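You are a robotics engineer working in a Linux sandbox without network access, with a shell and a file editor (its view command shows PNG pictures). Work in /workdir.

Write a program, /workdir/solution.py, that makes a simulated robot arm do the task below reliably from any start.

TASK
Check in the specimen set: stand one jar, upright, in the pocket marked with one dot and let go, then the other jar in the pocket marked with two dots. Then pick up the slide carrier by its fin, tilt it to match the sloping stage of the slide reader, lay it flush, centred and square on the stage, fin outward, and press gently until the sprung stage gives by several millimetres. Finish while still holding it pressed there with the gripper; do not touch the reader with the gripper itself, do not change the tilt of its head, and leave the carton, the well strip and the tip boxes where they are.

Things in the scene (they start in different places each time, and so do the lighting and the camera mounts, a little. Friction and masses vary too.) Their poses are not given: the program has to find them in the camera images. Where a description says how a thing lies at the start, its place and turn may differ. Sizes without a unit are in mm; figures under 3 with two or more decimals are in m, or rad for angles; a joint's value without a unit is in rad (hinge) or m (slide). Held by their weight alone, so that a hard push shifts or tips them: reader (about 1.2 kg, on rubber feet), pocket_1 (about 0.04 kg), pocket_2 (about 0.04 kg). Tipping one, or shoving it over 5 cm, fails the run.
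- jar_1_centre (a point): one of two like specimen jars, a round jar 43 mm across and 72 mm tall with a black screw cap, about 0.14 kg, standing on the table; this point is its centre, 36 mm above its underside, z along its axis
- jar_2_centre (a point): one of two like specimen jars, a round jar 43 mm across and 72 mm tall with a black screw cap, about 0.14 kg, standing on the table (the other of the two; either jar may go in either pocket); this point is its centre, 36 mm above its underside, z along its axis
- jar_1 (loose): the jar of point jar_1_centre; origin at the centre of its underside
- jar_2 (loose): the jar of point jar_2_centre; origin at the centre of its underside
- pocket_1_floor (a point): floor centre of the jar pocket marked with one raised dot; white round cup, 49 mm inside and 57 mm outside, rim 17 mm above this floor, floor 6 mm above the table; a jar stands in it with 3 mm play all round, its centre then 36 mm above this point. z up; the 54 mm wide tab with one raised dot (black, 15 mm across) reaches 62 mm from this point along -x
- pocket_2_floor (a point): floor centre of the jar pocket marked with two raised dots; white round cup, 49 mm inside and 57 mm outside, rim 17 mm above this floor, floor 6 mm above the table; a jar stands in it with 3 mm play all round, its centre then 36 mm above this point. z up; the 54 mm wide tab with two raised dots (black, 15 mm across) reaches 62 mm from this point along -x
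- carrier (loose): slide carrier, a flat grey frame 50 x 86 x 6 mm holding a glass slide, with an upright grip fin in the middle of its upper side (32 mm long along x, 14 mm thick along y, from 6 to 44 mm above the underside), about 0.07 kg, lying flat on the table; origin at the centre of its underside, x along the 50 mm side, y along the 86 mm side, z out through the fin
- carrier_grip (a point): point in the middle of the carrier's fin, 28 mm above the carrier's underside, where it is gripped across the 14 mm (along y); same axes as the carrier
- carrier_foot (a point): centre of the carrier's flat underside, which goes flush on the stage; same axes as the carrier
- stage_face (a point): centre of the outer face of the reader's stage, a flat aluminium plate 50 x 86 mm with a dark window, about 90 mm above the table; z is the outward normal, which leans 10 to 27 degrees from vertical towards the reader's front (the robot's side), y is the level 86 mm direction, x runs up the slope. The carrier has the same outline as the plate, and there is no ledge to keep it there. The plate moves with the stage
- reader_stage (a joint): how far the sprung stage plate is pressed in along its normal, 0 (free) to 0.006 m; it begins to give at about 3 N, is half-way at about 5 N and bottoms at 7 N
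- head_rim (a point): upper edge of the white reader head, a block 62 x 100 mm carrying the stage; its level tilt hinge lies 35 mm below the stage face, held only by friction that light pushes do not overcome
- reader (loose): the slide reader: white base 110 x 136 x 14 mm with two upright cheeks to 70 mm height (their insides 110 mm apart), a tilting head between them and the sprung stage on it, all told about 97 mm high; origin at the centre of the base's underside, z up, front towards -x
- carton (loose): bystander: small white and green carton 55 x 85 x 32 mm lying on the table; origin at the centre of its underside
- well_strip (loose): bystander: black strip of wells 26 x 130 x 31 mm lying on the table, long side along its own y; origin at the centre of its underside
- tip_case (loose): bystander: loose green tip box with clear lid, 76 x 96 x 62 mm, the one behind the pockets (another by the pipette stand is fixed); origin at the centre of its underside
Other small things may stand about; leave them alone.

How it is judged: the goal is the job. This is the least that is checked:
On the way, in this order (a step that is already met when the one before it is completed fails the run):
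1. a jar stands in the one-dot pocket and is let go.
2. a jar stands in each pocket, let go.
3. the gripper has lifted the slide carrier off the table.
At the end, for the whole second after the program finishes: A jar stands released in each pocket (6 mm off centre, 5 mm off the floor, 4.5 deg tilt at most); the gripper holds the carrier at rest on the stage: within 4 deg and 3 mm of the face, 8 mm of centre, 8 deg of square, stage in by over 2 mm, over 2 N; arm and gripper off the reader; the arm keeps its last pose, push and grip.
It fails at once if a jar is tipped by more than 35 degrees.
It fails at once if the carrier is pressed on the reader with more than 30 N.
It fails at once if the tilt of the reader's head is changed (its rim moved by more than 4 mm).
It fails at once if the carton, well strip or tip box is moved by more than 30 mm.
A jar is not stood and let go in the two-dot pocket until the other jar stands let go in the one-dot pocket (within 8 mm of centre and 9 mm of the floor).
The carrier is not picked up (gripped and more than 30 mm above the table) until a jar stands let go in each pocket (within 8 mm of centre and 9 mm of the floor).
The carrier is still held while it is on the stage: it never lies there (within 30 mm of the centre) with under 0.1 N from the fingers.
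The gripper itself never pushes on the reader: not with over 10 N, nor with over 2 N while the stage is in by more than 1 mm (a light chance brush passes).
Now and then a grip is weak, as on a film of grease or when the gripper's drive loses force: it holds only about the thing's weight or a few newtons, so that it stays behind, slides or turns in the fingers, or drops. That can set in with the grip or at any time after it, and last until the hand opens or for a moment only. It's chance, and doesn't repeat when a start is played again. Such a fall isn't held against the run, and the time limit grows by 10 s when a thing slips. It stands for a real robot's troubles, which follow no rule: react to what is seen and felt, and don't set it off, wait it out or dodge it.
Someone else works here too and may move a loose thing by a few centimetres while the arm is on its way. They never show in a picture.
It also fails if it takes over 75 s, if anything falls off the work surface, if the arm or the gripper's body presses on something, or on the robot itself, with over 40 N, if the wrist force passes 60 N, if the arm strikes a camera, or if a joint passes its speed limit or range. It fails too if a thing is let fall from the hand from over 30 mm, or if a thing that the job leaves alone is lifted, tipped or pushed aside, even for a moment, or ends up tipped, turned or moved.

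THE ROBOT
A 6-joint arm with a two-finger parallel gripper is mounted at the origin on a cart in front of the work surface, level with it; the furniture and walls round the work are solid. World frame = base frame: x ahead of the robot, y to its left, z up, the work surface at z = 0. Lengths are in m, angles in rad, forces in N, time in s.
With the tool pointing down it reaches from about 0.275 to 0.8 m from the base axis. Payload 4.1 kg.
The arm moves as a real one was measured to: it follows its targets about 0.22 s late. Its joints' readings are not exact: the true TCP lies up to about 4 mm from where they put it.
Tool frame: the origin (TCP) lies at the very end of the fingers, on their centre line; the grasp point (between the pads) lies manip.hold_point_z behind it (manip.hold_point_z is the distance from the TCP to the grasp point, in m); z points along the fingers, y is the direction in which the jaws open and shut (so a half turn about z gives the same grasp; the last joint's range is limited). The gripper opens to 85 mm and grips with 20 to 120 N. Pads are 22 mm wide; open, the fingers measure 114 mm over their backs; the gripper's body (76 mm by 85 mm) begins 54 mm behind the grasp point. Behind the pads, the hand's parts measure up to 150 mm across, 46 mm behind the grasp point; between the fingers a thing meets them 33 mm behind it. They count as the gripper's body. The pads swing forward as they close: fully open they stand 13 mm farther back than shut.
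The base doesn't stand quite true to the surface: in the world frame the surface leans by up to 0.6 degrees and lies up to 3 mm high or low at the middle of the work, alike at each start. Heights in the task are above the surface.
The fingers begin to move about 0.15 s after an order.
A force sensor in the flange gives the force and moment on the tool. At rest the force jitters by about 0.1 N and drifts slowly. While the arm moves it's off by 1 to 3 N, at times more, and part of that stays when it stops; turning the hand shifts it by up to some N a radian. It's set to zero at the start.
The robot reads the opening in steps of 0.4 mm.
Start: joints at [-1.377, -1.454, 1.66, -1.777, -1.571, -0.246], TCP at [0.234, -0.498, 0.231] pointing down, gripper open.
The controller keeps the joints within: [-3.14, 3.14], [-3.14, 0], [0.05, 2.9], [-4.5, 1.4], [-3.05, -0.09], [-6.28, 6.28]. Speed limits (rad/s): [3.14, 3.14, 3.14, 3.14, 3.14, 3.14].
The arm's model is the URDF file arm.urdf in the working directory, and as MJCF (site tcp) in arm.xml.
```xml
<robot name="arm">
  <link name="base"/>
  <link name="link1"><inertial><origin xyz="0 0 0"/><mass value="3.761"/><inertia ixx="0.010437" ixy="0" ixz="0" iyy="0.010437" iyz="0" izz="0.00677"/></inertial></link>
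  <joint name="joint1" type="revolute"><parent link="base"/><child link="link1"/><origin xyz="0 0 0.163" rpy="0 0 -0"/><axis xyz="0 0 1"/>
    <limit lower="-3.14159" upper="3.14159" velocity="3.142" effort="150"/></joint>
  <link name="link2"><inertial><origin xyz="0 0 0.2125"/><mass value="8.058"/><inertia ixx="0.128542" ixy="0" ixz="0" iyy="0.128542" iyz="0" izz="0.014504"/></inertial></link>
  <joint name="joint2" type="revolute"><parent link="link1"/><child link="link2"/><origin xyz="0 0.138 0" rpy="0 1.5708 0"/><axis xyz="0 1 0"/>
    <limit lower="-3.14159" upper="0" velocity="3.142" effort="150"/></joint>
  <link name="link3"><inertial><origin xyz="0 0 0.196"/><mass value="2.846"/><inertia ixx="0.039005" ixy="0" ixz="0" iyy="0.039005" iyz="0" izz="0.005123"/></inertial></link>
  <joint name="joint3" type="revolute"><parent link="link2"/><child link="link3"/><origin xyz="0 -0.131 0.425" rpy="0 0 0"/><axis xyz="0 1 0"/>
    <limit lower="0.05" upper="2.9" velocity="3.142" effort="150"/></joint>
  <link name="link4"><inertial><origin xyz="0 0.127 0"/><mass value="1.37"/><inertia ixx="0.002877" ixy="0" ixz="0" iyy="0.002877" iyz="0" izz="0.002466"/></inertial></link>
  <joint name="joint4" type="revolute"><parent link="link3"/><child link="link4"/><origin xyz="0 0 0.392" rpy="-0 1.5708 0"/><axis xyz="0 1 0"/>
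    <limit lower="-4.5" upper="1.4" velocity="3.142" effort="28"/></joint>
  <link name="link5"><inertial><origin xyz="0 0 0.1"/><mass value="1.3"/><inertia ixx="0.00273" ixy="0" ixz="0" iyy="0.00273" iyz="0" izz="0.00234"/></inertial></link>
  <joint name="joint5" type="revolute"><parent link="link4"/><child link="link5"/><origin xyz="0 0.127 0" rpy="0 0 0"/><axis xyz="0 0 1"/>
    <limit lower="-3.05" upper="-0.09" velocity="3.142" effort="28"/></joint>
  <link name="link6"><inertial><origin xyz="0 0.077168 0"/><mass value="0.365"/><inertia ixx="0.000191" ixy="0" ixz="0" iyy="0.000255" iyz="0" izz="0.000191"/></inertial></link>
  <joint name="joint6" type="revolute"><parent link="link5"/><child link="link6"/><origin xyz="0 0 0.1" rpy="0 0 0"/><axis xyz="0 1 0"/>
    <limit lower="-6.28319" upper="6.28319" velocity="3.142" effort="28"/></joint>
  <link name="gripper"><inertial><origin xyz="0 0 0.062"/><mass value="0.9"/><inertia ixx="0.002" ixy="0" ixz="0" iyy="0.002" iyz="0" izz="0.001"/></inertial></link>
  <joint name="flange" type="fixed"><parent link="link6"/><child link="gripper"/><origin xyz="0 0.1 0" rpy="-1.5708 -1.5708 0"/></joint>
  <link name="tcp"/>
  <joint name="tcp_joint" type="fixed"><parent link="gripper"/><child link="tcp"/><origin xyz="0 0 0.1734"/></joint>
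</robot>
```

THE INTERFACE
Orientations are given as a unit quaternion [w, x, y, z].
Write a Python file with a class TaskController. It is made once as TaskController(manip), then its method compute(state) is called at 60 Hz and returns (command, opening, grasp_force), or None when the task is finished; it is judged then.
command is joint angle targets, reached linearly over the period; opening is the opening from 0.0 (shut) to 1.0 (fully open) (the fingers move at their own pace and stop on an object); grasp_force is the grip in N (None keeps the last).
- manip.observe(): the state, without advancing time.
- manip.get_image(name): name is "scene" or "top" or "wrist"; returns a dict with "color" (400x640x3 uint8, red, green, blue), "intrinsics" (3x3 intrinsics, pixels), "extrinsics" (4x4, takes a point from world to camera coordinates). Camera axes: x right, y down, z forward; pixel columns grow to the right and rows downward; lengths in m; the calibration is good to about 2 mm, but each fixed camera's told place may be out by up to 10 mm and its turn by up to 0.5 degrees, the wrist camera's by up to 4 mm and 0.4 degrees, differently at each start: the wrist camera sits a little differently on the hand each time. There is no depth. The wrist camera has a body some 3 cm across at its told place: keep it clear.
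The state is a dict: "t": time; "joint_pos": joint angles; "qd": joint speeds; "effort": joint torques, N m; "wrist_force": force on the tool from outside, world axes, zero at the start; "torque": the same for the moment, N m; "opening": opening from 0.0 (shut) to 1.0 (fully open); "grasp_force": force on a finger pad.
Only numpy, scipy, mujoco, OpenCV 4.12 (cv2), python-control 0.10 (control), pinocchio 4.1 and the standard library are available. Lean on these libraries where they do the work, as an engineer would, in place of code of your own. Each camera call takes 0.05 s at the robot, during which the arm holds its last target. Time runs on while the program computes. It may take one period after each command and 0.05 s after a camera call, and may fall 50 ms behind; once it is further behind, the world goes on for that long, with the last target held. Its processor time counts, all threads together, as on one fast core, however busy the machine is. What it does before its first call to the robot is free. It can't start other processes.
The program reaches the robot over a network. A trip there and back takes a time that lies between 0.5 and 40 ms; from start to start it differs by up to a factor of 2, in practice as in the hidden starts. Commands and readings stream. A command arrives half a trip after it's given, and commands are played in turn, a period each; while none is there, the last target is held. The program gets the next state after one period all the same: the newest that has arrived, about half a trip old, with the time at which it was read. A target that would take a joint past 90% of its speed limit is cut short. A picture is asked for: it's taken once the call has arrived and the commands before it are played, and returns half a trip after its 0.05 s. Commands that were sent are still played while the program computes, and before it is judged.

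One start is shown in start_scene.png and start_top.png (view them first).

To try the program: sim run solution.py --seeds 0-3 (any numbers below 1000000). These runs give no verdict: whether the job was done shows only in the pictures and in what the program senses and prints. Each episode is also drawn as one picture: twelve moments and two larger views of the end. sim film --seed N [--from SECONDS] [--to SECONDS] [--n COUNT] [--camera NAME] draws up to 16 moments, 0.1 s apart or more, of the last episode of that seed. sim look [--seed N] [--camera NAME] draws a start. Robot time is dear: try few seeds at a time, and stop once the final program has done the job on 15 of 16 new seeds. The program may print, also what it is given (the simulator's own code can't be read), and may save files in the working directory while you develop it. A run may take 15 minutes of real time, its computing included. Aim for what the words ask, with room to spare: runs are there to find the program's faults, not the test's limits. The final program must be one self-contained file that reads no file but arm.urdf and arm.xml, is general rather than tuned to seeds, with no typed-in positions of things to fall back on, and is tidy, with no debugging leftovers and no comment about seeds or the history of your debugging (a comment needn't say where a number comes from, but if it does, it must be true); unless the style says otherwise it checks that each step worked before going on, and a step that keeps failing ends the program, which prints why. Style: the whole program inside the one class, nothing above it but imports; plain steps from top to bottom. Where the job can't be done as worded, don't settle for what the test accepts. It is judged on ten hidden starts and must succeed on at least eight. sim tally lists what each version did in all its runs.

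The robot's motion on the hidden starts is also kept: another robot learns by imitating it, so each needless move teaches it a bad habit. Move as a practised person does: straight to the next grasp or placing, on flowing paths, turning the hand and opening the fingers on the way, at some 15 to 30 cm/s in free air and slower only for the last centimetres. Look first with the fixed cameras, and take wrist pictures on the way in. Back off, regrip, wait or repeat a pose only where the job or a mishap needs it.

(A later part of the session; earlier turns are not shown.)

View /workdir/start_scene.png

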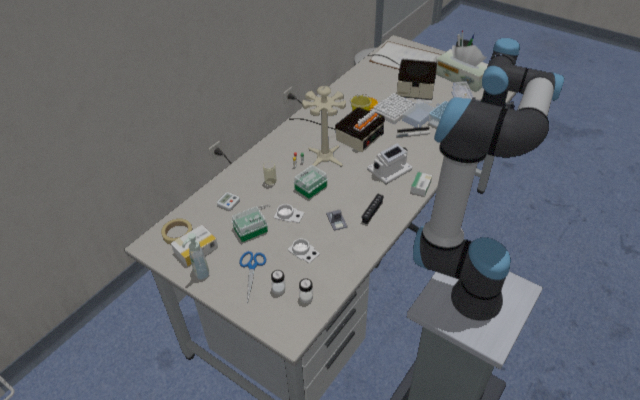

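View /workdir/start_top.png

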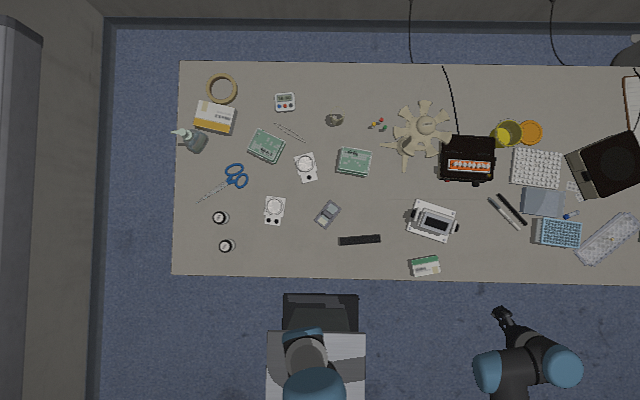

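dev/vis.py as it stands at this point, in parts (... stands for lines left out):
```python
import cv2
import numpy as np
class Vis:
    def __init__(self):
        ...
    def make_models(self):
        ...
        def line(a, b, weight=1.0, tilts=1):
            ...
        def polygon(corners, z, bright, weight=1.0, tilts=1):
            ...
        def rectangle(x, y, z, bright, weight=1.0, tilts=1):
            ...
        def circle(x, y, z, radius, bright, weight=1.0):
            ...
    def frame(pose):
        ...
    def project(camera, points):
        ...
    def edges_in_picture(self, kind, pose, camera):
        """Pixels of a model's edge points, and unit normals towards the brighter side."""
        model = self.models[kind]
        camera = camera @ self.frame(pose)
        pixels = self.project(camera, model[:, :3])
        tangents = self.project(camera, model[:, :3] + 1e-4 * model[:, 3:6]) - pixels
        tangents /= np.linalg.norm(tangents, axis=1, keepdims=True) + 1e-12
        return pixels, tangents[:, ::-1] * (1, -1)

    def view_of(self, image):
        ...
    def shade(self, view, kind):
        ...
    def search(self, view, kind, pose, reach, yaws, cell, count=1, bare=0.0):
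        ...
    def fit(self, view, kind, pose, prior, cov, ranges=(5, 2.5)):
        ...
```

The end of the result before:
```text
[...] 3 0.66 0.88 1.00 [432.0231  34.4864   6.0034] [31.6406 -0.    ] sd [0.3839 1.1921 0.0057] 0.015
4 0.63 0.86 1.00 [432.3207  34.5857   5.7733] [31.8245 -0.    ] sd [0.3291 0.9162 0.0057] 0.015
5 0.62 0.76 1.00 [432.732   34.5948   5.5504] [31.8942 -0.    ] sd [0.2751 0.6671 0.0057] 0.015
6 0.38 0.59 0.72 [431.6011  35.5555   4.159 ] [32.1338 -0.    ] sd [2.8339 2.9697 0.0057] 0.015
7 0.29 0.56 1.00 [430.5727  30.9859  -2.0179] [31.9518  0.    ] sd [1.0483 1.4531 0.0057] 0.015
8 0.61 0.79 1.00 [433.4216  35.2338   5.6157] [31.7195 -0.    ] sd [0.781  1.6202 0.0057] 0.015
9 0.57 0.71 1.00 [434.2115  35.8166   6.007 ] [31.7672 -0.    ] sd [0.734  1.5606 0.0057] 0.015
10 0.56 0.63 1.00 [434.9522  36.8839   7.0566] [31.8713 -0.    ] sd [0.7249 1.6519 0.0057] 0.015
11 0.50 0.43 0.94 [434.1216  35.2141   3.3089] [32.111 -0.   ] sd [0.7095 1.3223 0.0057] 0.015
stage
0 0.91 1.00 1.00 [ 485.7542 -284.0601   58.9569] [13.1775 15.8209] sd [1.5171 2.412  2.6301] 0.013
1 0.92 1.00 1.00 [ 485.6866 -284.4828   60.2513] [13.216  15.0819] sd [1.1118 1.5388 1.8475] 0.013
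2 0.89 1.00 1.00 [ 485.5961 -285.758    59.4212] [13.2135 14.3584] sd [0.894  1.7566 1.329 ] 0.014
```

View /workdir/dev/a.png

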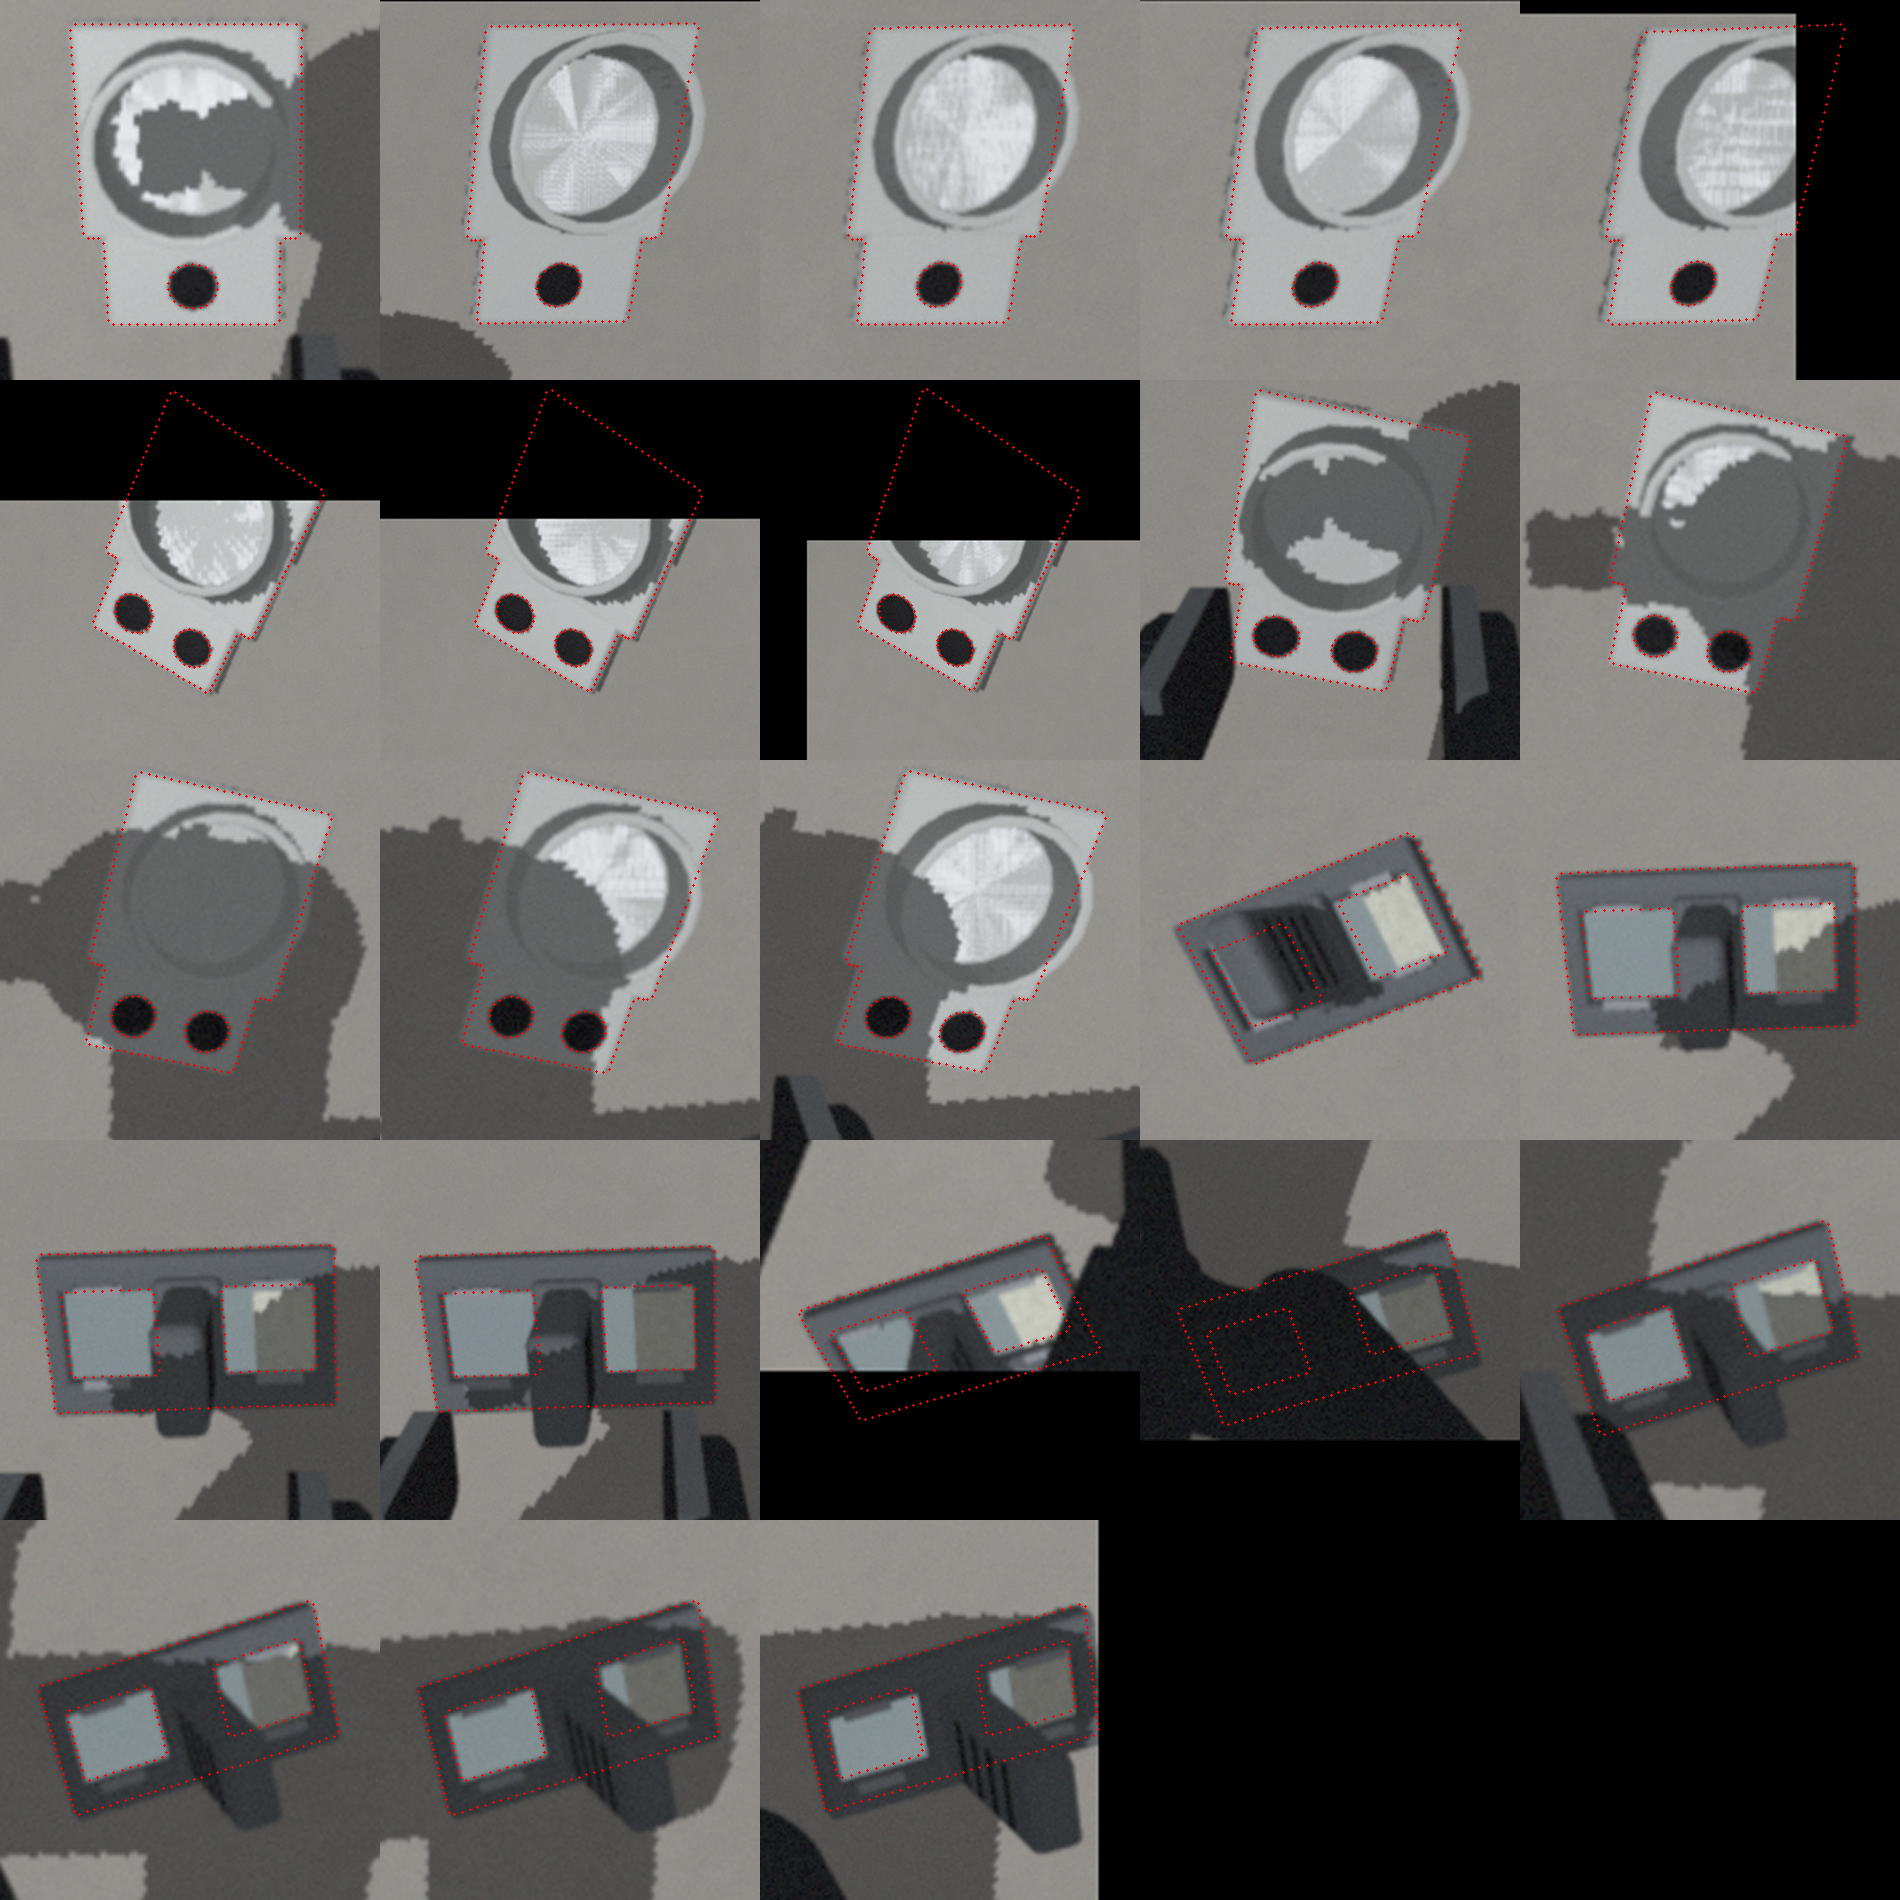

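```bash
cd /workdir; cat > solution.py <<'E'
import cv2
import mujoco
import numpy as np
from scipy.spatial.transform import Rotation


class TaskController:
    """Stands two jars in their pockets, then presses the slide carrier on the reader's stage.

    A pose is (x, y, z, yaw, tilt). The hand frame is the tool frame turned over: origin at the TCP,
    z up the fingers, x towards the wrist camera. The stage's pose is that of the head's hinge.
    The steps are generators that yield once per control period.
    """

    PERIOD = 1 / 60
    TRIES = 4
    STROKE = 0.085              # widest opening
    JAR_WIDTH = 0.043
    JAR_HEIGHT = 0.072
    JAR_GRIP_HEIGHT = 0.046
    FIN_WIDTH = 0.014
    FIN_HEIGHT = 0.044
    FIN_GRIP_HEIGHT = 0.028
    POCKET_FLOOR = 0.006
    POCKET_DEPTH = 0.017
    HINGE_TO_FACE = 0.035
    PRESS_DEPTH = 0.0042

    def __init__(self, manip):
        cv2.setNumThreads(1)
        self.manip = manip
        self.arm = mujoco.MjModel.from_xml_path("arm.xml")
        self.arm_data = mujoco.MjData(self.arm)
        self.models = self.make_models()
        self.poses, self.covs = {}, {}      # estimates of the things, by name
        self.green_spots = None             # where the tip boxes and the carton are
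        self.mount = self.mount_fix = None  # hand to wrist camera; correction of its told extrinsics
        self.held = self.held_pose = None   # thing in the hand, and its pose in the hand frame
        self.state = self.joints = self.target = None
        self.plan = np.zeros((0, 5))        # coming steps of the target pose, one per period
        self.forces = []
        self.opening, self.grip = 1.0, 30.0
        self.steps = self.do_job()

    def compute(self, state):
        self.state = state
        self.forces.append(np.array(state["wrist_force"]))
        try:
            next(self.steps)
        except StopIteration:
            return None
        except RuntimeError as reason:
            print(f"Stopped: {reason}")
            return None
        return self.next_joints(), self.opening, self.grip

    # ------------------------------------------------------------------ the job

    def do_job(self):
        self.joints = np.array(self.state["joint_pos"])
        self.target = self.hand_pose()
        self.survey()
        self.calibrate_wrist_camera()
        yield from self.check_in("jar_1", "pocket_1")
        yield from self.check_in("jar_2", "pocket_2")
        yield from self.load_reader()
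        print("Done: the jars are in their pockets and the carrier is pressed on the stage.")

    def check_in(self, jar, pocket):
        for _ in range(self.TRIES):
            if (yield from self.pick(jar)) and (yield from self.stand_in(jar, pocket)):
                return
        raise RuntimeError(f"could not stand {jar} in {pocket}")

    def load_reader(self):
        for _ in range(self.TRIES):
            if (yield from self.pick("carrier")) and (yield from self.press_on_stage()):
                return
        raise RuntimeError("could not press the carrier on the stage")

    def pick(self, name):
        """Grip a jar or the carrier and start lifting it. True if it comes along."""
        if name == "carrier":
            width, height, grip_height, self.grip = self.FIN_WIDTH, self.FIN_HEIGHT, self.FIN_GRIP_HEIGHT, 40.0
            yaw = (self.target[3] + self.poses["stage"][3]) / 2
            self.poses[name][3] = yaw + (self.poses[name][3] - yaw + np.pi / 2) % np.pi - np.pi / 2
        else:
            width, height, grip_height, self.grip = self.JAR_WIDTH, self.JAR_HEIGHT, self.JAR_GRIP_HEIGHT, 30.0
            self.poses[name][3] = self.roomy_yaw(name)
        tip_height = grip_height - self.manip.hold_point_z
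        wide = self.opening = (width + 0.028) / self.STROKE

        yield from self.approach(name, lambda: self.shifted(self.poses[name], tip_height),
                                 gate=height - tip_height + 0.008, speed=0.15)
        if (yield from self.run_until_touch(7.0)):
            print(f"The fingers met something on the way down to {name}.")
            yield from self.back_off(0.03)
            return False

        self.opening = 0.0
        yield from self.wait_until(lambda: self.state["grasp_force"] > 0.5 * self.grip or self.gap() < width / 2, 1.0)
        yield from self.wait(0.05)
        self.held, self.held_pose = name, self.relative(self.hand_pose(), self.poses[name])
        self.held_pose[[1, 3]] = 0
        grip_pose, gripped_at = self.target.copy(), self.held_pose.copy()
        if abs(self.gap() - width) < 0.006:
            self.add(self.stroke([0, 0, 0.05, 0, 0], 0.2))
            yield from self.wait_until(lambda: self.hand_pose()[2] > grip_pose[2] + 0.01, 1.0)
            if self.check_held(self.wrist_view()) and gripped_at[2] - self.held_pose[2] < 0.006:
                return True
            self.halt()
            self.add(self.stroke(grip_pose - self.target, 0.06))
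            yield from self.run_until_touch(4.0)
        print(f"The grip on {name} did not hold; gripping again.")
        yield from self.let_go(wide)
        yield from self.back_off(0.04)
        return False

    def stand_in(self, jar, pocket):
        """Lower the held jar on to the pocket's floor and let go. True if it then stands there."""
        yaw, short = self.roomy_yaw(pocket), 0.005

        def seat(above=short):
            return self.hand_for(np.r_[self.shifted(self.poses[pocket], self.POCKET_FLOOR + above)[:3], yaw, 0])

        for _ in range(self.TRIES):
            if not (yield from self.approach(pocket, seat, gate=self.POCKET_DEPTH + 0.008, speed=0.08)):
                yield from self.find_dropped(jar)
                return False
            self.add(self.stroke([0, 0, -short - 0.008, 0, 0], 0.015, ramp=0.2), len(self.plan) - 16)
            touched = yield from self.run_until_touch(3.0)
            if not touched or self.hand_pose()[2] - seat(0)[2] < self.POCKET_DEPTH / 2:
                break
            print(f"{jar} met the rim of {pocket}; aiming again.")
            yield from self.back_off(0.03)
        else:
            raise RuntimeError(f"{jar} does not go into {pocket}")

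        self.poses[jar] = self.shifted(self.poses[pocket], self.POCKET_FLOOR)
        yield from self.let_go((self.JAR_WIDTH + 0.022) / self.STROKE)
        seen = self.locate(self.wrist_view(), jar)
        offset = self.poses[jar][:3] - self.shifted(self.poses[pocket], self.POCKET_FLOOR)[:3]
        if seen and np.linalg.norm(offset[:2]) < 0.007 and offset[2] < 0.008:
            return True
        print(f"{jar} is not seated in {pocket}; taking it again.")
        yield from self.back_off(0.06)
        return False

    def press_on_stage(self):
        """Lay the held carrier on the stage and press it in. True if the spring then pushes back."""
        short = 0.008

        def seat(above=short):
            return self.hand_for(self.shifted(self.poses["stage"], self.HINGE_TO_FACE + above))

        for _ in range(self.TRIES):
            if not (yield from self.approach("stage", seat, gate=0.03, speed=0.08)):
                yield from self.find_dropped("carrier")
                return False
            inward = -np.r_[self.frame(self.poses["stage"])[:3, 2], 0, 0]
            creep = self.stroke((short + 0.012) * inward, 0.012, ramp=0.2)
            self.add(creep, len(self.plan) - 14)
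            touched = yield from self.run_until_touch(4.0, leave=len(creep) - 26)
            unloaded = np.median(self.forces[-30:-12] if touched else self.forces[-8:], axis=0)

            def push():
                return (unloaded - np.mean(self.forces[-3:], axis=0)) @ inward[:3]

            yield from self.wait_until(lambda: push() > 2.2 or not len(self.plan), 3.0)
            contact = self.hand_pose()
            self.plan = self.plan[:0]
            advance = self.PRESS_DEPTH - (self.target - contact) @ inward
            for _ in range(8 if push() > 2.2 else 0):
                self.add(self.stroke(advance * inward, 0.012, ramp=0.1))
                yield from self.wait(len(self.plan) * self.PERIOD + 0.35)
                if 4.8 < push() < 8.0 and self.holding():
                    return True
                advance = 0.0015 if push() < 6.0 else -0.001
            print("The stage did not give as it should; laying the carrier again.")
            yield from self.back_off(0.04)
        raise RuntimeError("the stage does not give under the carrier")

    # ------------------------------------------------------------------ parts of the steps

    def approach(self, name, goal, gate, speed):
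        """Head for goal(), correcting it from wrist pictures of the named thing on the way.

        Returns on the final descent, gate short of the goal, with the rest still planned.
        False if the held thing was lost."""
        for _ in range(2 * self.TRIES):
            aim = goal()
            arrival = self.plan_path(name, aim, gate + 0.025, speed)
            way_left = np.cumsum(self.plan[::-1, :3], axis=0)
            near = np.sum(np.linalg.norm(way_left[:, :2], axis=1) < 0.10)
            last = np.sum(np.linalg.norm(way_left, axis=1) < gate)
            looks = [near, arrival + 8, last] if near > arrival + 20 else [arrival + 8, last]
            for steps_left in looks:
                yield from self.wait_until(lambda: len(self.plan) <= steps_left or self.held and not self.holding(), 10)
                view = self.wrist_view()
                if self.held and not self.check_held(view):
                    return False
                seen = self.locate(view, name)
                if seen is None and steps_left != arrival + 8 or not seen and steps_left > arrival + 8:
                    continue
                change = goal() - aim
                if not seen or np.linalg.norm(change[:3]) > (0.006 if steps_left == last else 0.06):
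                    break
                self.add(self.stroke(change, 0.15, ramp=0.15))
                aim = aim + change
            else:
                return True
            self.halt()
            if not seen:
                yield from self.look_again(name)
        raise RuntimeError(f"could not get a steady sight of {name}")

    def look_again(self, name):
        """Draw up and back for a clear view of a thing that is not where it was expected."""
        print(f"Looking for {name} again.")
        top = self.poses[name][2] + self.models[self.kind(name)][0, 2]
        for height in (0.14, 0.20):
            self.add(self.stroke([0, 0, top + height - self.target[2], 0, 0], 0.2))
            spot = self.poses[name][:2] - 0.04 * self.frame(self.target)[:2, 0]
            self.add(self.stroke([*spot - self.target[:2], 0, 0, 0], 0.2), len(self.plan) * 2 // 3)
            yield from self.wait(len(self.plan) * self.PERIOD)
            if self.locate(self.wrist_view(), name, reach=0.12, turn=np.pi / 2):
                return
        raise RuntimeError(f"{name} is not to be seen standing near its last place")

    def find_dropped(self, name):
        print(f"{name} slipped from the fingers.")
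        self.poses[name] = np.r_[self.hand_pose()[:2], self.poses["pocket_1"][2], self.target[3], 0]
        self.covs[name] = self.vague(name)
        self.halt()
        self.held, self.opening = None, 0.8
        yield from self.look_again(name)

    def let_go(self, opening):
        gap = self.gap()
        self.held, self.opening = None, opening
        if not (yield from self.wait_until(lambda: self.gap() > min(gap + 0.008, opening * self.STROKE - 0.002), 1.5)):
            raise RuntimeError("the gripper does not open")

    def back_off(self, distance):
        self.halt()
        self.add(self.stroke(self.shifted(self.target, distance) - self.target, 0.15))
        yield from self.wait(len(self.plan) * self.PERIOD)

    def run_until_touch(self, limit, leave=0):
        """Follow the plan; stop where the hand is if the force up the fingers jumps by limit."""
        for _ in range(len(self.plan) - leave):
            yield
            jump = np.mean(self.forces[-2:], axis=0) - np.median(self.forces[-20:-6], axis=0)
            if jump @ self.frame(self.target)[:3, 2] > limit:
                self.halt()
                self.target[:3] = self.hand_pose()[:3]
                return True
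        return False

    def wait_until(self, condition, seconds):
        for _ in range(round(seconds / self.PERIOD)):
            if condition():
                return True
            yield
        return False

    def wait(self, seconds):
        yield from self.wait_until(lambda: False, seconds)

    def gap(self):
        return self.state["opening"] * self.STROKE

    def holding(self):
        return self.gap() > (self.FIN_WIDTH if self.held == "carrier" else self.JAR_WIDTH) * 0.7

    # ------------------------------------------------------------------ paths

    def obstacles(self, *ignored):
        """Things in the way, as rows of x, y, radius, height."""
        sizes = {"jar": (0.022, 0.078), "carrier": (0.02, 0.044), "stage": (0.08, 0.105),
                 "pocket_1": (0.03, 0.023), "pocket_2": (0.03, 0.023)}
        rows = [[*pose[:2], *sizes[self.kind(name)]] for name, pose in self.poses.items() if name not in ignored]
        return np.array(rows + [[x, y, 0.01, 0.062] for x, y in self.green_spots])

    def roomy_yaw(self, name):
        """The least turn of the hand that leaves the fingers room round a jar at the named place."""
        place = self.poses[name][:2]
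        bearing = np.arctan2(place[1], place[0])
        easiest = np.clip(self.target[3], bearing - 0.7, bearing + 0.7)
        things = self.obstacles(name, self.held)
        things = things[things[:, 3] > 0.025]

        def cost(yaw):
            fingers = place + np.outer([-0.05, -0.03, 0.03, 0.05], [-np.sin(yaw), np.cos(yaw)])
            room = (np.linalg.norm(fingers[:, None] - things[:, :2], axis=2) - things[:, 2]).min()
            return abs(yaw - easiest) + 100 * max(0, 0.035 - room) + 2 * max(0, abs(yaw - bearing) - 1.3)

        return min(easiest + np.radians(np.arange(-90, 91, 10)), key=cost)

    def plan_path(self, name, goal, descent, speed):
        """Plan a rise, a crossing and a descent along the goal's z that flow into one another.

        Returns how many steps are left when the crossing ends."""
        start, hover = self.target + self.plan.sum(axis=0), self.shifted(goal, descent)
        way = hover - start
        crossing = self.stroke(way, 0.24 if self.held else 0.29, ramp=0.45)
        track = start[:2] + np.cumsum(crossing[:, :2], axis=0)

        things = self.obstacles(self.held)
        near = np.linalg.norm(track[:, None] - things[:, :2], axis=2) < things[:, 2] + 0.055
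        floor = np.maximum((near * things[:, 3]).max(axis=1), 0.032) + 0.015 - (self.held_pose[2] if self.held else 0)
        floor[np.linalg.norm(track - start[:2], axis=1) < 0.003] = 0
        floor[np.linalg.norm(track - hover[:2], axis=1) < 0.006] = 0
        cruise = max(floor.max(), hover[2])
        crossing[:, 2] = min(cruise - start[2], 0) * self.bell(len(crossing), len(crossing) // 2)
        if cruise > start[2]:
            self.add(self.stroke([0, 0, cruise - start[2], 0, 0], 0.22))

        heights = self.target[2] + np.cumsum(np.r_[self.plan[:, 2], np.zeros(len(track))])
        delay = next(i for i in range(len(self.plan) + 1) if np.all(heights[i:i + len(track)] > floor - 0.005))
        self.add(crossing, delay)
        crossed = delay + len(crossing)
        self.add(self.stroke(goal - hover, speed), crossed - 14 + int((cruise - hover[2]) / 0.2 / self.PERIOD))
        self.add(self.stroke([0, 0, hover[2] - cruise, 0, 0], 0.2, ramp=0.2), crossed - 14)
        return len(self.plan) - crossed

    @staticmethod
    def bell(count, ramp):
        """Shares of a stroke per step: a level speed between two smooth ramps."""
        from_end = np.minimum(np.arange(count) + 0.5, count - 0.5 - np.arange(count))
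        speeds = 1 - np.cos(np.pi * np.minimum(from_end / max(ramp, 1), 1))
        return speeds / speeds.sum()

    def stroke(self, change, speed, ramp=0.3):
        """Steps of one smooth change of pose."""
        change = np.asarray(change, float)
        seconds = max(np.linalg.norm(change[:3]) / speed, np.linalg.norm(change[3:]) / 1.3, ramp) + ramp
        return np.outer(self.bell(round(seconds / self.PERIOD), ramp / self.PERIOD), change)

    def add(self, steps, delay=0):
        """Lay a stroke over the plan, starting delay steps from now."""
        delay = max(delay, 0)
        self.plan = np.pad(self.plan, ((0, max(0, delay + len(steps) - len(self.plan))), (0, 0)))
        self.plan[delay:delay + len(steps)] += steps

    def halt(self):
        self.plan = np.zeros((0, 5))

    # ------------------------------------------------------------------ kinematics

    def next_joints(self):
        """Take a step of the plan; the joints are aimed a little ahead to make up for the arm's lag."""
        step, self.plan = self.plan[:1].sum(axis=0), self.plan[1:]
        self.target = self.target + step
        wanted, jacobian = self.frame(self.target + 6 * step), np.zeros((6, 6))
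        joints = self.joints.copy()
        for _ in range(2):
            hand = self.hand_frame(joints)
            mujoco.mj_comPos(self.arm, self.arm_data)
            mujoco.mj_jacSite(self.arm, self.arm_data, jacobian[:3], jacobian[3:], self.arm.site("tcp").id)
            turn = Rotation.from_matrix(wanted[:3, :3] @ hand[:3, :3].T).as_rotvec()
            joints += np.linalg.solve(jacobian, np.r_[wanted[:3, 3] - hand[:3, 3], turn])
        self.joints = self.joints + np.clip(joints - self.joints, -2.5 * self.PERIOD, 2.5 * self.PERIOD)
        return self.joints

    def hand_frame(self, joints):
        self.arm_data.qpos[:] = joints
        mujoco.mj_kinematics(self.arm, self.arm_data)
        tcp, frame = self.arm_data.site("tcp"), np.eye(4)
        frame[:3, :3], frame[:3, 3] = tcp.xmat.reshape(3, 3) * (1, -1, -1), tcp.xpos
        return frame

    def hand_pose(self):
        return self.pose_of(self.hand_frame(self.state["joint_pos"]))

    def hand_for(self, pose):
        """The hand's pose that puts the held thing at a pose."""
        return self.pose_of(self.frame(pose) @ np.linalg.inv(self.frame(self.held_pose)))

    def relative(self, base, pose):
        return self.pose_of(np.linalg.inv(self.frame(base)) @ self.frame(pose))

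    def shifted(self, pose, distance):
        """A pose moved along its own z."""
        return pose + np.r_[distance * self.frame(pose)[:3, 2], 0, 0]

    @staticmethod
    def frame(pose):
        """4x4 transform of a pose; a positive tilt raises the x axis."""
        cy, sy, ct, st = np.cos(pose[3]), np.sin(pose[3]), np.cos(pose[4]), np.sin(pose[4])
        return np.array([[cy * ct, -sy, -cy * st, pose[0]],
                         [sy * ct, cy, -sy * st, pose[1]],
                         [st, 0, ct, pose[2]],
                         [0, 0, 0, 1]])

    @staticmethod
    def pose_of(frame):
        return np.r_[frame[:3, 3], np.arctan2(frame[1, 0], frame[0, 0]), np.arcsin(frame[2, 0])]

    # ------------------------------------------------------------------ finding things

    def survey(self):
        """Find everything roughly with the two fixed cameras, over the arm's whole reach."""
        top, scene = (self.view_of(self.manip.get_image(name)) for name in ("top", "scene"))
        middle, reach, cell = np.array([0.54, 0, 0, 0, 0]), (0.26, 0.6), 0.003
        yaws = np.radians(np.arange(-90, 90, 7.5))

        jars = self.search(top, "jar", middle, reach, [0], cell, count=2)
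        found = {name: self.search(top, name, middle, reach, yaws, cell, bare=0.6)[0] for name in ("pocket_1", "pocket_2")}
        found["stage"] = self.search(top, "stage", middle + (0, 0, 0.055, 0, 0.32), reach, yaws[5:-4], cell)[0]

        # Glare can all but hide the carrier from above, so the scene camera has a vote too.
        # The jars show how far the two cameras disagree.
        shift = np.mean([self.search(scene, "jar", pose, (0.035, 0.035), [0], cell)[0][1] - pose for _, pose in jars], axis=0)
        votes = []
        for score, pose in self.search(top, "carrier", middle, reach, yaws, cell, count=15, bare=0.8):
            turns = pose[3] + np.array([-0.07, 0, 0.07])
            second, _ = self.search(scene, "carrier", pose + shift, (0.01, 0.01), turns, cell, bare=0.8)[0]
            votes.append(((score + second) / 2, pose))
        found["carrier"] = max(votes, key=lambda vote: vote[0])

        # The jar nearer the second pocket is kept for it.
        found["jar_2"], found["jar_1"] = sorted(jars, key=lambda jar: np.linalg.norm(jar[1][:2] - found["pocket_2"][1][:2])
                                                - np.linalg.norm(jar[1][:2] - self.target[:2]))
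        for name, (score, pose) in found.items():
            if score < 0.2:
                raise RuntimeError(f"the fixed cameras do not show {name}")
            self.poses[name], self.covs[name] = pose, self.vague(name)

        red, green, blue = cv2.split(cv2.blur(top["color"], (3, 3))[::3, ::3])
        rows, columns = np.nonzero((green > 1.15 * red) & (green > blue) & (green > 50))
        lids = top["camera"] @ np.array([[1, 0, 0], [0, 1, 0], [0, 0, 0.062], [0, 0, 1]])
        spots = np.linalg.solve(lids, [3 * columns, 3 * rows, np.ones(len(rows))])
        self.green_spots = (spots[:2] / spots[2]).T

    def calibrate_wrist_camera(self):
        """Find where the wrist camera really sits from how it sees the open finger pads."""
        image = self.manip.get_image("wrist")
        told = image["extrinsics"] @ self.hand_frame(self.state["joint_pos"])
        view = self.view_of(dict(image, extrinsics=told))
        cov = np.diag([0.003, 0.003, 0.003, 1e-5, 1e-5]) ** 2
        fits = [self.fit(view, "pads", [x, y, 0, 0, 0], np.zeros(5), cov, (8, 4, 2))
                for x in (-0.003, 0, 0.003) for y in (-0.002, 0.002)]
        offset, _, agreement, _ = max(fits, key=lambda fit: fit[2])
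        self.mount = told @ self.frame(offset) if agreement > 0.5 else told
        self.mount_fix = self.mount @ np.linalg.inv(told)

    def wrist_view(self):
        """A wrist picture with the fingers masked out."""
        image = self.manip.get_image("wrist")
        view = self.view_of(dict(image, extrinsics=self.mount_fix @ image["extrinsics"]))
        view["hand_camera"] = image["intrinsics"] @ self.mount[:3]
        inner, tip = self.gap() / 2, 0.002 + 0.013 * self.state["opening"] ** 2
        for side in (1, -1):
            self.mask_box(view, np.zeros(5), (-0.012, 0.011), (side * inner, side * (inner + 0.015)), (tip, 0.06))
            self.mask_box(view, np.zeros(5), (-0.018, 0.016), (side * (inner + 0.003), side * 0.075), (tip + 0.036, 0.08))
        return view

    def mask_box(self, view, pose, xs, ys, zs):
        self.mask(view, pose, np.array([(x, y, z) for x in xs for y in ys for z in zs]))

    def mask(self, view, pose, points):
        """Mark as hidden what lies behind a convex body at a pose in the hand frame."""
        pixels = self.project(view["hand_camera"] @ self.frame(pose), points)
        cv2.fillConvexPoly(view["free"], cv2.convexHull(np.rint(pixels).astype(np.int32)), 0)

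    def check_held(self, view):
        """Measure how the held thing sits in the hand, and mask it out of the view. False if it is gone."""
        if not self.holding():
            return False
        kind, in_hand = self.kind(self.held), dict(view, camera=view["hand_camera"])
        firm = np.diag([0.002, 0.001, 0.002, 0.005, 0.005]) ** 2
        pose, _, agreement, _ = self.fit(in_hand, kind, self.held_pose, self.held_pose, firm, (8, 4, 2))
        if agreement < 0.55:
            loose = np.diag([0.01, 0.001, 0.02, 0.005, 0.1]) ** 2
            fits = [self.fit(in_hand, kind, self.held_pose - (0, 0, slide, 0, 0), self.held_pose, loose, (8, 4, 2))
                    for slide in np.arange(0, 0.04, 0.005)]
            pose, _, agreement, _ = max(fits, key=lambda fit: fit[2])
        if agreement > 0.45:
            self.held_pose = pose
        if kind == "jar":
            ring = [(0.023 * np.cos(a), 0.023 * np.sin(a), z) for a in np.arange(0, 6.2, 0.4) for z in (0, self.JAR_HEIGHT)]
            self.mask(view, self.held_pose, np.array(ring))
        else:
            self.mask_box(view, self.held_pose, (-0.026, 0.026), (-0.044, 0.044), (0, 0.006))
        return True

    def locate(self, view, name, reach=0.06, turn=0.42):
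        """Update a thing's pose from a wrist view. True if seen, False if missing, None if its place is hidden."""
        kind, pose = self.kind(name), self.poses[name]
        cov = self.covs[name] + np.diag([0.0015, 0.0015, 0.001, 0.005, 0.003 * (kind == "stage")]) ** 2
        yaws = pose[3] + (np.zeros(1) if kind == "jar" else np.arange(-turn, turn + 0.01, 0.105))
        others = [other[:2] for key, other in self.poses.items() if key != name and key[:3] == name[:3]]

        # It is taken to be where it was, unless a place nearby explains the picture clearly better.
        best = self.fit(view, kind, pose, pose, cov)
        hidden, support = best[3] < 0.15, 1.25 * best[2] * best[3] + 0.03
        for _, match in self.search(view, kind, pose, (reach, reach), yaws, 0.0018, count=2):
            if all(np.linalg.norm(match[:2] - other) > 0.035 for other in others):
                fit = self.fit(view, kind, match, match, cov + np.diag([0.01, 0.01, 0, 0.1, 0]) ** 2)
                if fit[2] * fit[3] > max(support, 0.2) and fit[2] > 0.5:
                    best, support, hidden = fit, fit[2] * fit[3], False
        if hidden:
            return None
        if best[2] < 0.45:
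            return False
        self.poses[name], self.covs[name] = best[:2]
        if kind == "jar":
            self.poses[name][3] = pose[3]
        return True

    @staticmethod
    def kind(name):
        return "jar" if name.startswith("jar") else name

    @staticmethod
    def vague(name):
        """Covariance of a pose that the wrist camera has yet to confirm."""
        return np.diag([0.01, 0.01, 0.004, 0.1, 0.12 if name == "stage" else 1e-4]) ** 2

    # ------------------------------------------------------------------ edge matching

    @staticmethod
    def make_models():
        """Edges of each kind of thing, as rows of point, tangent and weight. Sizes are written in mm.

        Seen from the camera, the brighter side of an edge is to the left of its tangent."""
        def line(a, b):
            a, b = np.array(a, float), np.array(b, float)
            length = np.linalg.norm(b - a)
            tangent = (b - a) / length
            return [[*(a + s * tangent) / 1000, *tangent, 1] for s in np.linspace(1.5, length - 1.5, max(3, int(length / 2.5)))]

        def polygon(corners, z, bright):
            corners = [(*corner, z) for corner in corners[::1 if bright else -1]]
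            return [row for a, b in zip(corners, corners[1:] + corners[:1]) for row in line(a, b)]

        def rectangle(half_x, y_from, y_to, z, bright):
            return polygon([(half_x, y_to), (-half_x, y_to), (-half_x, y_from), (half_x, y_from)], z, bright)

        def circle(x, y, z, radius, bright, weight):
            sense, angles = 1 if bright else -1, np.linspace(0, 2 * np.pi, int(radius * 3), endpoint=False)
            return [[(x + radius * c) / 1000, (y + radius * s) / 1000, z / 1000, -s * sense, c * sense, 0, weight]
                    for c, s in zip(np.cos(angles), np.sin(angles))]

        plate = polygon([(32.5, 32.5), (-32.5, 32.5), (-32.5, 26.5), (-61.5, 26.5), (-61.5, -26.5),
                         (-32.5, -26.5), (-32.5, -32.5), (32.5, -32.5)], 5, True)
        pads = []
        for a, b in [((9.1, 42, 16.3), (9.1, 47, 16.3)), ((-11.7, 42.4, 16.3), (9.1, 42.4, 16.3)),
                     ((-11.7, 42.8, 40), (-11.7, 42.4, 16.3)), ((9.1, 44.7, 16.3), (9.1, 44.7, 45))]:
            pads += line(b, a) + line(np.multiply(a, (1, -1, 1)), np.multiply(b, (1, -1, 1)))
        models = {
            "jar": circle(0, 0, 72, 15, True, 1) + circle(0, 0, 72, 19.5, False, 0.3),      # label and cap
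            "pocket_1": plate + circle(-48, 0, 6, 7.5, False, 3),
            "pocket_2": plate + circle(-48, 13, 6, 7.5, False, 2) + circle(-48, -13, 6, 7.5, False, 2),
            "carrier": (rectangle(25, -43, 43, 6, False)                                    # frame and glass
                        + rectangle(13.5, 10, 37, 6, True) + rectangle(13.5, -37, -10, 6, True)),
            "stage": rectangle(14, -35, 35, 35, False),                                     # window
            "pads": pads,
        }
        return {kind: np.array(rows) for kind, rows in models.items()}

    @staticmethod
    def view_of(image):
        color = image["color"].astype(np.float32)
        return {"camera": image["intrinsics"] @ image["extrinsics"][:3], "color": color,
                "free": np.ones(color.shape[:2], np.float32), "greys": {}}

    @staticmethod
    def grey(view, kind):
        """Brightness in the colours that best set a thing off from the table."""
        mix = (0.0, 0.3, 0.7) if kind.startswith("pocket") else (0.5, 0.35, 0.15)
        if mix not in view["greys"]:
            view["greys"][mix] = cv2.GaussianBlur(cv2.transform(view["color"], np.array([mix])), (0, 0), 0.6)
        return view["greys"][mix]

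    @staticmethod
    def project(camera, points):
        pixels = points @ camera[:, :3].T + camera[:, 3]
        return pixels[:, :2] / np.maximum(pixels[:, 2:], 0.01)

    def edges_in_picture(self, kind, pose, camera):
        """Pixels of a model's edge points, and unit normals towards the brighter side."""
        model, camera = self.models[kind], camera @ self.frame(pose)
        pixels = self.project(camera, model[:, :3])
        tangents = self.project(camera, model[:, :3] + 1e-4 * model[:, 3:6]) - pixels
        tangents /= np.linalg.norm(tangents, axis=1, keepdims=True) + 1e-12
        return pixels, tangents[:, ::-1] * (1, -1)

    def search(self, view, kind, pose, reach, yaws, cell, count=1, bare=0.0):
        """Best matches (score, pose) of a model's edges within reach (x, y) of a pose.

        bare is the weight given to having plain table all round the thing."""
        model = self.models[kind]
        half = int((np.linalg.norm(model[:, :2], axis=1).max() + 0.012) / cell)
        span = (np.array(reach) / cell).astype(int) + half
        plane = np.array([[cell, 0, pose[0] - span[0] * cell], [0, cell, pose[1] - span[1] * cell],
                          [0, 0, pose[2] + model[0, 2] * np.cos(pose[4])], [0, 0, 1]])
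        warp, size, flags = view["camera"] @ plane, tuple(2 * span + 1), cv2.INTER_LINEAR | cv2.WARP_INVERSE_MAP
        flat = cv2.warpPerspective(self.grey(view, kind), warp, size, flags=flags, borderMode=cv2.BORDER_REPLICATE)
        free = cv2.warpPerspective(view["free"], warp, size, flags=flags)

        # Slopes of log brightness, capped, count alike in light and shadow.
        flat = np.log(flat + 20)
        slope = np.dstack([cv2.Sobel(flat, -1, 1, 0), cv2.Sobel(flat, -1, 0, 1)]) / 4
        slope *= (free / (np.linalg.norm(slope, axis=2) + 0.08))[..., None]
        busy, camera, scores = np.linalg.norm(slope, axis=2), np.linalg.inv(warp) @ view["camera"], []
        for yaw in yaws:
            pixels, normals = self.edges_in_picture(kind, [*pose[:3], yaw, pose[4]], camera)
            cells = np.clip(np.rint(pixels - span + half), 0, 2 * half).astype(np.int32)
            template = np.zeros((2 * half + 1, 2 * half + 1, 2), np.float32)
            # The flattened picture is a mirror image, which turns the normals round.
            np.add.at(template, (cells[:, 1], cells[:, 0]), -normals * model[:, 6:] / model[:, 6].sum())
            scores.append(cv2.matchTemplate(slope, template, cv2.TM_CCORR))
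            if bare:
                outside = cv2.fillConvexPoly(np.ones(template.shape[:2], np.uint8), cv2.convexHull(cells), 0)
                gap = cv2.distanceTransform(outside, cv2.DIST_L2, 5) * cell
                ring = ((gap > 0.007) & (gap < 0.016)).astype(np.float32)
                scores[-1] -= bare * cv2.matchTemplate(busy, ring / ring.sum(), cv2.TM_CCORR)

        scores = np.array(scores)
        best, matches = scores.max(axis=0), []
        for _ in range(count):
            _, score, _, (i, j) = cv2.minMaxLoc(best)
            x, y = pose[:2] + (np.array([i, j]) + half - span) * cell
            matches.append((score, np.array([x, y, pose[2], yaws[scores[:, j, i].argmax()], pose[4]])))
            cv2.circle(best, (i, j), int(0.02 / cell), -1, -1)
        return matches

    def fit(self, view, kind, pose, prior, cov, ranges=(6, 3, 2)):
        """Fit a model to the edges found within shrinking ranges (pixels) of a pose, given a prior.

        Returns pose, covariance, the share of the visible edges that agree, and the share that is visible."""
        points, weights, grey = self.models[kind][:, :3], self.models[kind][:, 6], self.grey(view, kind)
        pose, prior_info = np.array(pose, float), np.linalg.inv(cov)
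        for reach in ranges:
            pixels, normals = self.edges_in_picture(kind, pose, view["camera"])
            offsets = np.arange(-reach - 1, reach + 1.1, 0.5)
            probes = (pixels[:, None] + offsets[:, None] * normals[:, None]).astype(np.float32)
            profile = cv2.remap(grey, probes, None, cv2.INTER_CUBIC, borderMode=cv2.BORDER_REPLICATE)
            visible = cv2.remap(view["free"], probes, None, cv2.INTER_NEAREST).min(axis=1) > 0

            # The steepest rise across each edge point, to a fraction of a pixel.
            rise = profile[:, 2:] - profile[:, :-2]
            rows, peak = np.arange(len(rise)), rise[:, 1:-1].argmax(axis=1) + 1
            before, top, after = rise[rows, peak - 1], rise[rows, peak], rise[rows, peak + 1]
            contrast = top / (profile[rows, peak + 1] + 20)
            good = visible & (top >= np.maximum(before, after)) & (contrast > 0.015)
            found = offsets[peak + 1] + good * 0.25 * (after - before) / np.maximum(2 * top - before - after, 1e-6)
            trust = good * weights * np.clip(contrast / 0.08, 0, 1) / 1.5 ** 2

            def across(trial):
                return ((self.project(view["camera"] @ self.frame(trial), points) - pixels) * normals).sum(axis=1)

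            jacobian = np.stack([across(pose + step) for step in 1e-5 * np.eye(5)], axis=1) / 1e-5
            for softness in np.geomspace(reach / 2, 0.6, 4):
                miss = found - across(pose)
                weighted = jacobian.T * trust / (1 + (miss / softness) ** 2) ** 2
                info = weighted @ jacobian + prior_info
                pose += np.linalg.solve(info, weighted @ miss + prior_info @ (prior - pose))
        seen = weights @ visible
        return pose, np.linalg.inv(info), weights @ (good & (np.abs(miss) < 1.2)) / max(seen, 1), seen / weights.sum()
E
cat > dev/wrap.txt <<'E'


import pickle as _p, time as _t
_Base = TaskController
class TaskController(_Base):
    def __init__(s, m):
        s.f = open('data/run_%d.pkl' % _t.time_ns(), 'wb'); print('LOG', s.f.name); s.n = 0
        np.set_printoptions(precision=1, suppress=True, linewidth=150)
        super().__init__(m)
    def u(s, p): return np.array(p) * [1e3, 1e3, 1e3, 57.3, 57.3]
    def compute(s, st):
        r = super().compute(st)
        _p.dump(('s', st, s.target, s.hand_pose(), s.opening), s.f); s.f.flush()
        if r is None:
            print('END %.2f' % st['t'], s.u(s.hand_pose()))
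            for n in ('top', 'scene'): s.view_of(s.manip.get_image(n))
            v = s.wrist_view()
            if s.held: s.check_held(v)
        return r
    def view_of(s, im):
        s.n += 1; _p.dump(('i', s.n, s.state, im, s.mount), s.f); return _Base.view_of(im)
    def fit(s, *a, **k):
        r = super().fit(*a, **k); s.fits = getattr(s, 'fits', []) + [r]; return r
    def locate(s, v, name, **k):
        s.fits = []; t = _t.process_time(); b = s.poses[name].copy(), s.covs[name].copy(); r = super().locate(v, name, **k)
        print('%5.2f #%d %-8s %s' % (s.state['t'], s.n, name, r), s.u(s.poses[name]), 'd %.1f' % (1e3*np.linalg.norm(s.poses[name][:2]-b[0][:2])), ' '.join('%.2f/%.2f' % f[2:] for f in s.fits), '%dms' % (1e3*(_t.process_time() - t)))
        _p.dump(('l', s.n, s.kind(name), s.poses[name], v['camera'], np.packbits(v['free'] > 0), b), s.f); return r
    def check_held(s, v):
        s.fits = []; b = s.held_pose.copy(); r = super().check_held(v)
        print('%5.2f #%d   held %s' % (s.state['t'], s.n, r), s.u(b), s.u(s.held_pose), ' '.join('%.2f/%.2f' % f[2:] for f in s.fits), 'gap %.1f F %.0f' % (s.gap()*1e3, s.state['grasp_force']))
        _p.dump(('h', s.n, s.kind(s.held), s.held_pose, v['hand_camera'], np.packbits(v['free'] > 0), b), s.f); return r
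    def run_until_touch(s, *a, **k):
        r = yield from super().run_until_touch(*a, **k)
        if r: print('%5.2f touch' % s.state['t'], s.u(s.hand_pose()), 'foot z %.1f' % (1e3*(s.hand_pose()[2] + (s.held_pose[2] if s.held else 0))))
        return r
E
cat > dev/go.sh <<'E'
cd /workdir; cat solution.py dev/wrap.txt $2 > dev/logged.py; sim run dev/logged.py --seeds $1 > dev/out.txt; cat dev/out.txt >> dev/all.txt
awk '/^seed [0-9]+:/{s=$2+0} /LOG/{system("mv "$2" data/r_"s".pkl")}' dev/out.txt; grep -v LOG dev/out.txt
E
cat > dev/show.py <<'E'
import sys,pickle,cv2,numpy as np
sys.path.insert(0,'/workdir');import os;os.chdir('/workdir')
from solution import TaskController
np.set_printoptions(precision=2,suppress=True,linewidth=160)
C=TaskController(None)
def load(s):
    f=open(f'data/r_{s}.pkl','rb');R=[]
    while 1:
        try:R.append(pickle.load(f))
        except Exception:return R
def pics(R,sel=None):
    I={r[1]:(255*(r[3]['color']/255.)**.7).astype(np.uint8) for r in R if r[0]=='i' and (r[1] in sel if sel else r[1]>3)}
    for r in R:
        if r[0] in'lh' and r[1] in I:
            for u in C.edges_in_picture(r[2],r[3],r[4])[0]: cv2.circle(I[r[1]],tuple(np.rint(u).astype(int).tolist()),1,(255,0,0) if r[0]=='l' else (0,255,0),-1)
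            cv2.drawContours(I[r[1]],cv2.findContours(np.unpackbits(r[5]).reshape(400,640),1,2)[0],-1,(255,255,0))
    for k in I: cv2.putText(I[k],str(k),(5,25),0,.9,(255,0,255),2)
    w=list(I.values());n=3 if len(w)<13 else 4;w+=[w[0]*0]*(-len(w)%n)
    a=np.vstack([np.hstack(w[i:i+n]) for i in range(0,len(w),n)])
    cv2.imwrite('dev/a.png',cv2.resize(a,None,fx=3/n,fy=3/n,interpolation=cv2.INTER_AREA)[...,::-1])
def plot(R,a=0,b=99):
    import matplotlib;matplotlib.use('Agg');import matplotlib.pyplot as P
    S=[r for r in R if r[0]=='s' and a<=r[1]['t']<=b];t=np.array([r[1]['t'] for r in S]);h=np.array([r[3] for r in S]);g=np.array([r[2] for r in S])
    f,x=P.subplots(5,1,figsize=(18,13),sharex=True)
    x[0].plot(t,h[:,2]*1e3,t,g[:,2]*1e3);x[1].plot(t[2:],np.linalg.norm(h[2:,:3]-h[:-2,:3],axis=1)/(t[2:]-t[:-2]+1e-6))
    x[2].plot(t,[r[1]['wrist_force'] for r in S]);x[3].plot(t,[[r[1]['opening']*85,r[1]['grasp_force']] for r in S]);x[4].plot(t,[r[1]['torque'] for r in S])
    for y in x:y.grid()
    P.tight_layout();P.savefig('dev/b.png',dpi=90)
if __name__=='__main__':
    R=load(sys.argv[1]);pics(R,eval(sys.argv[2]) if len(sys.argv)>2 else None);plot(R,*map(float,sys.argv[3:]))
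E
bash dev/go.sh 0; python dev/show.py 0
```

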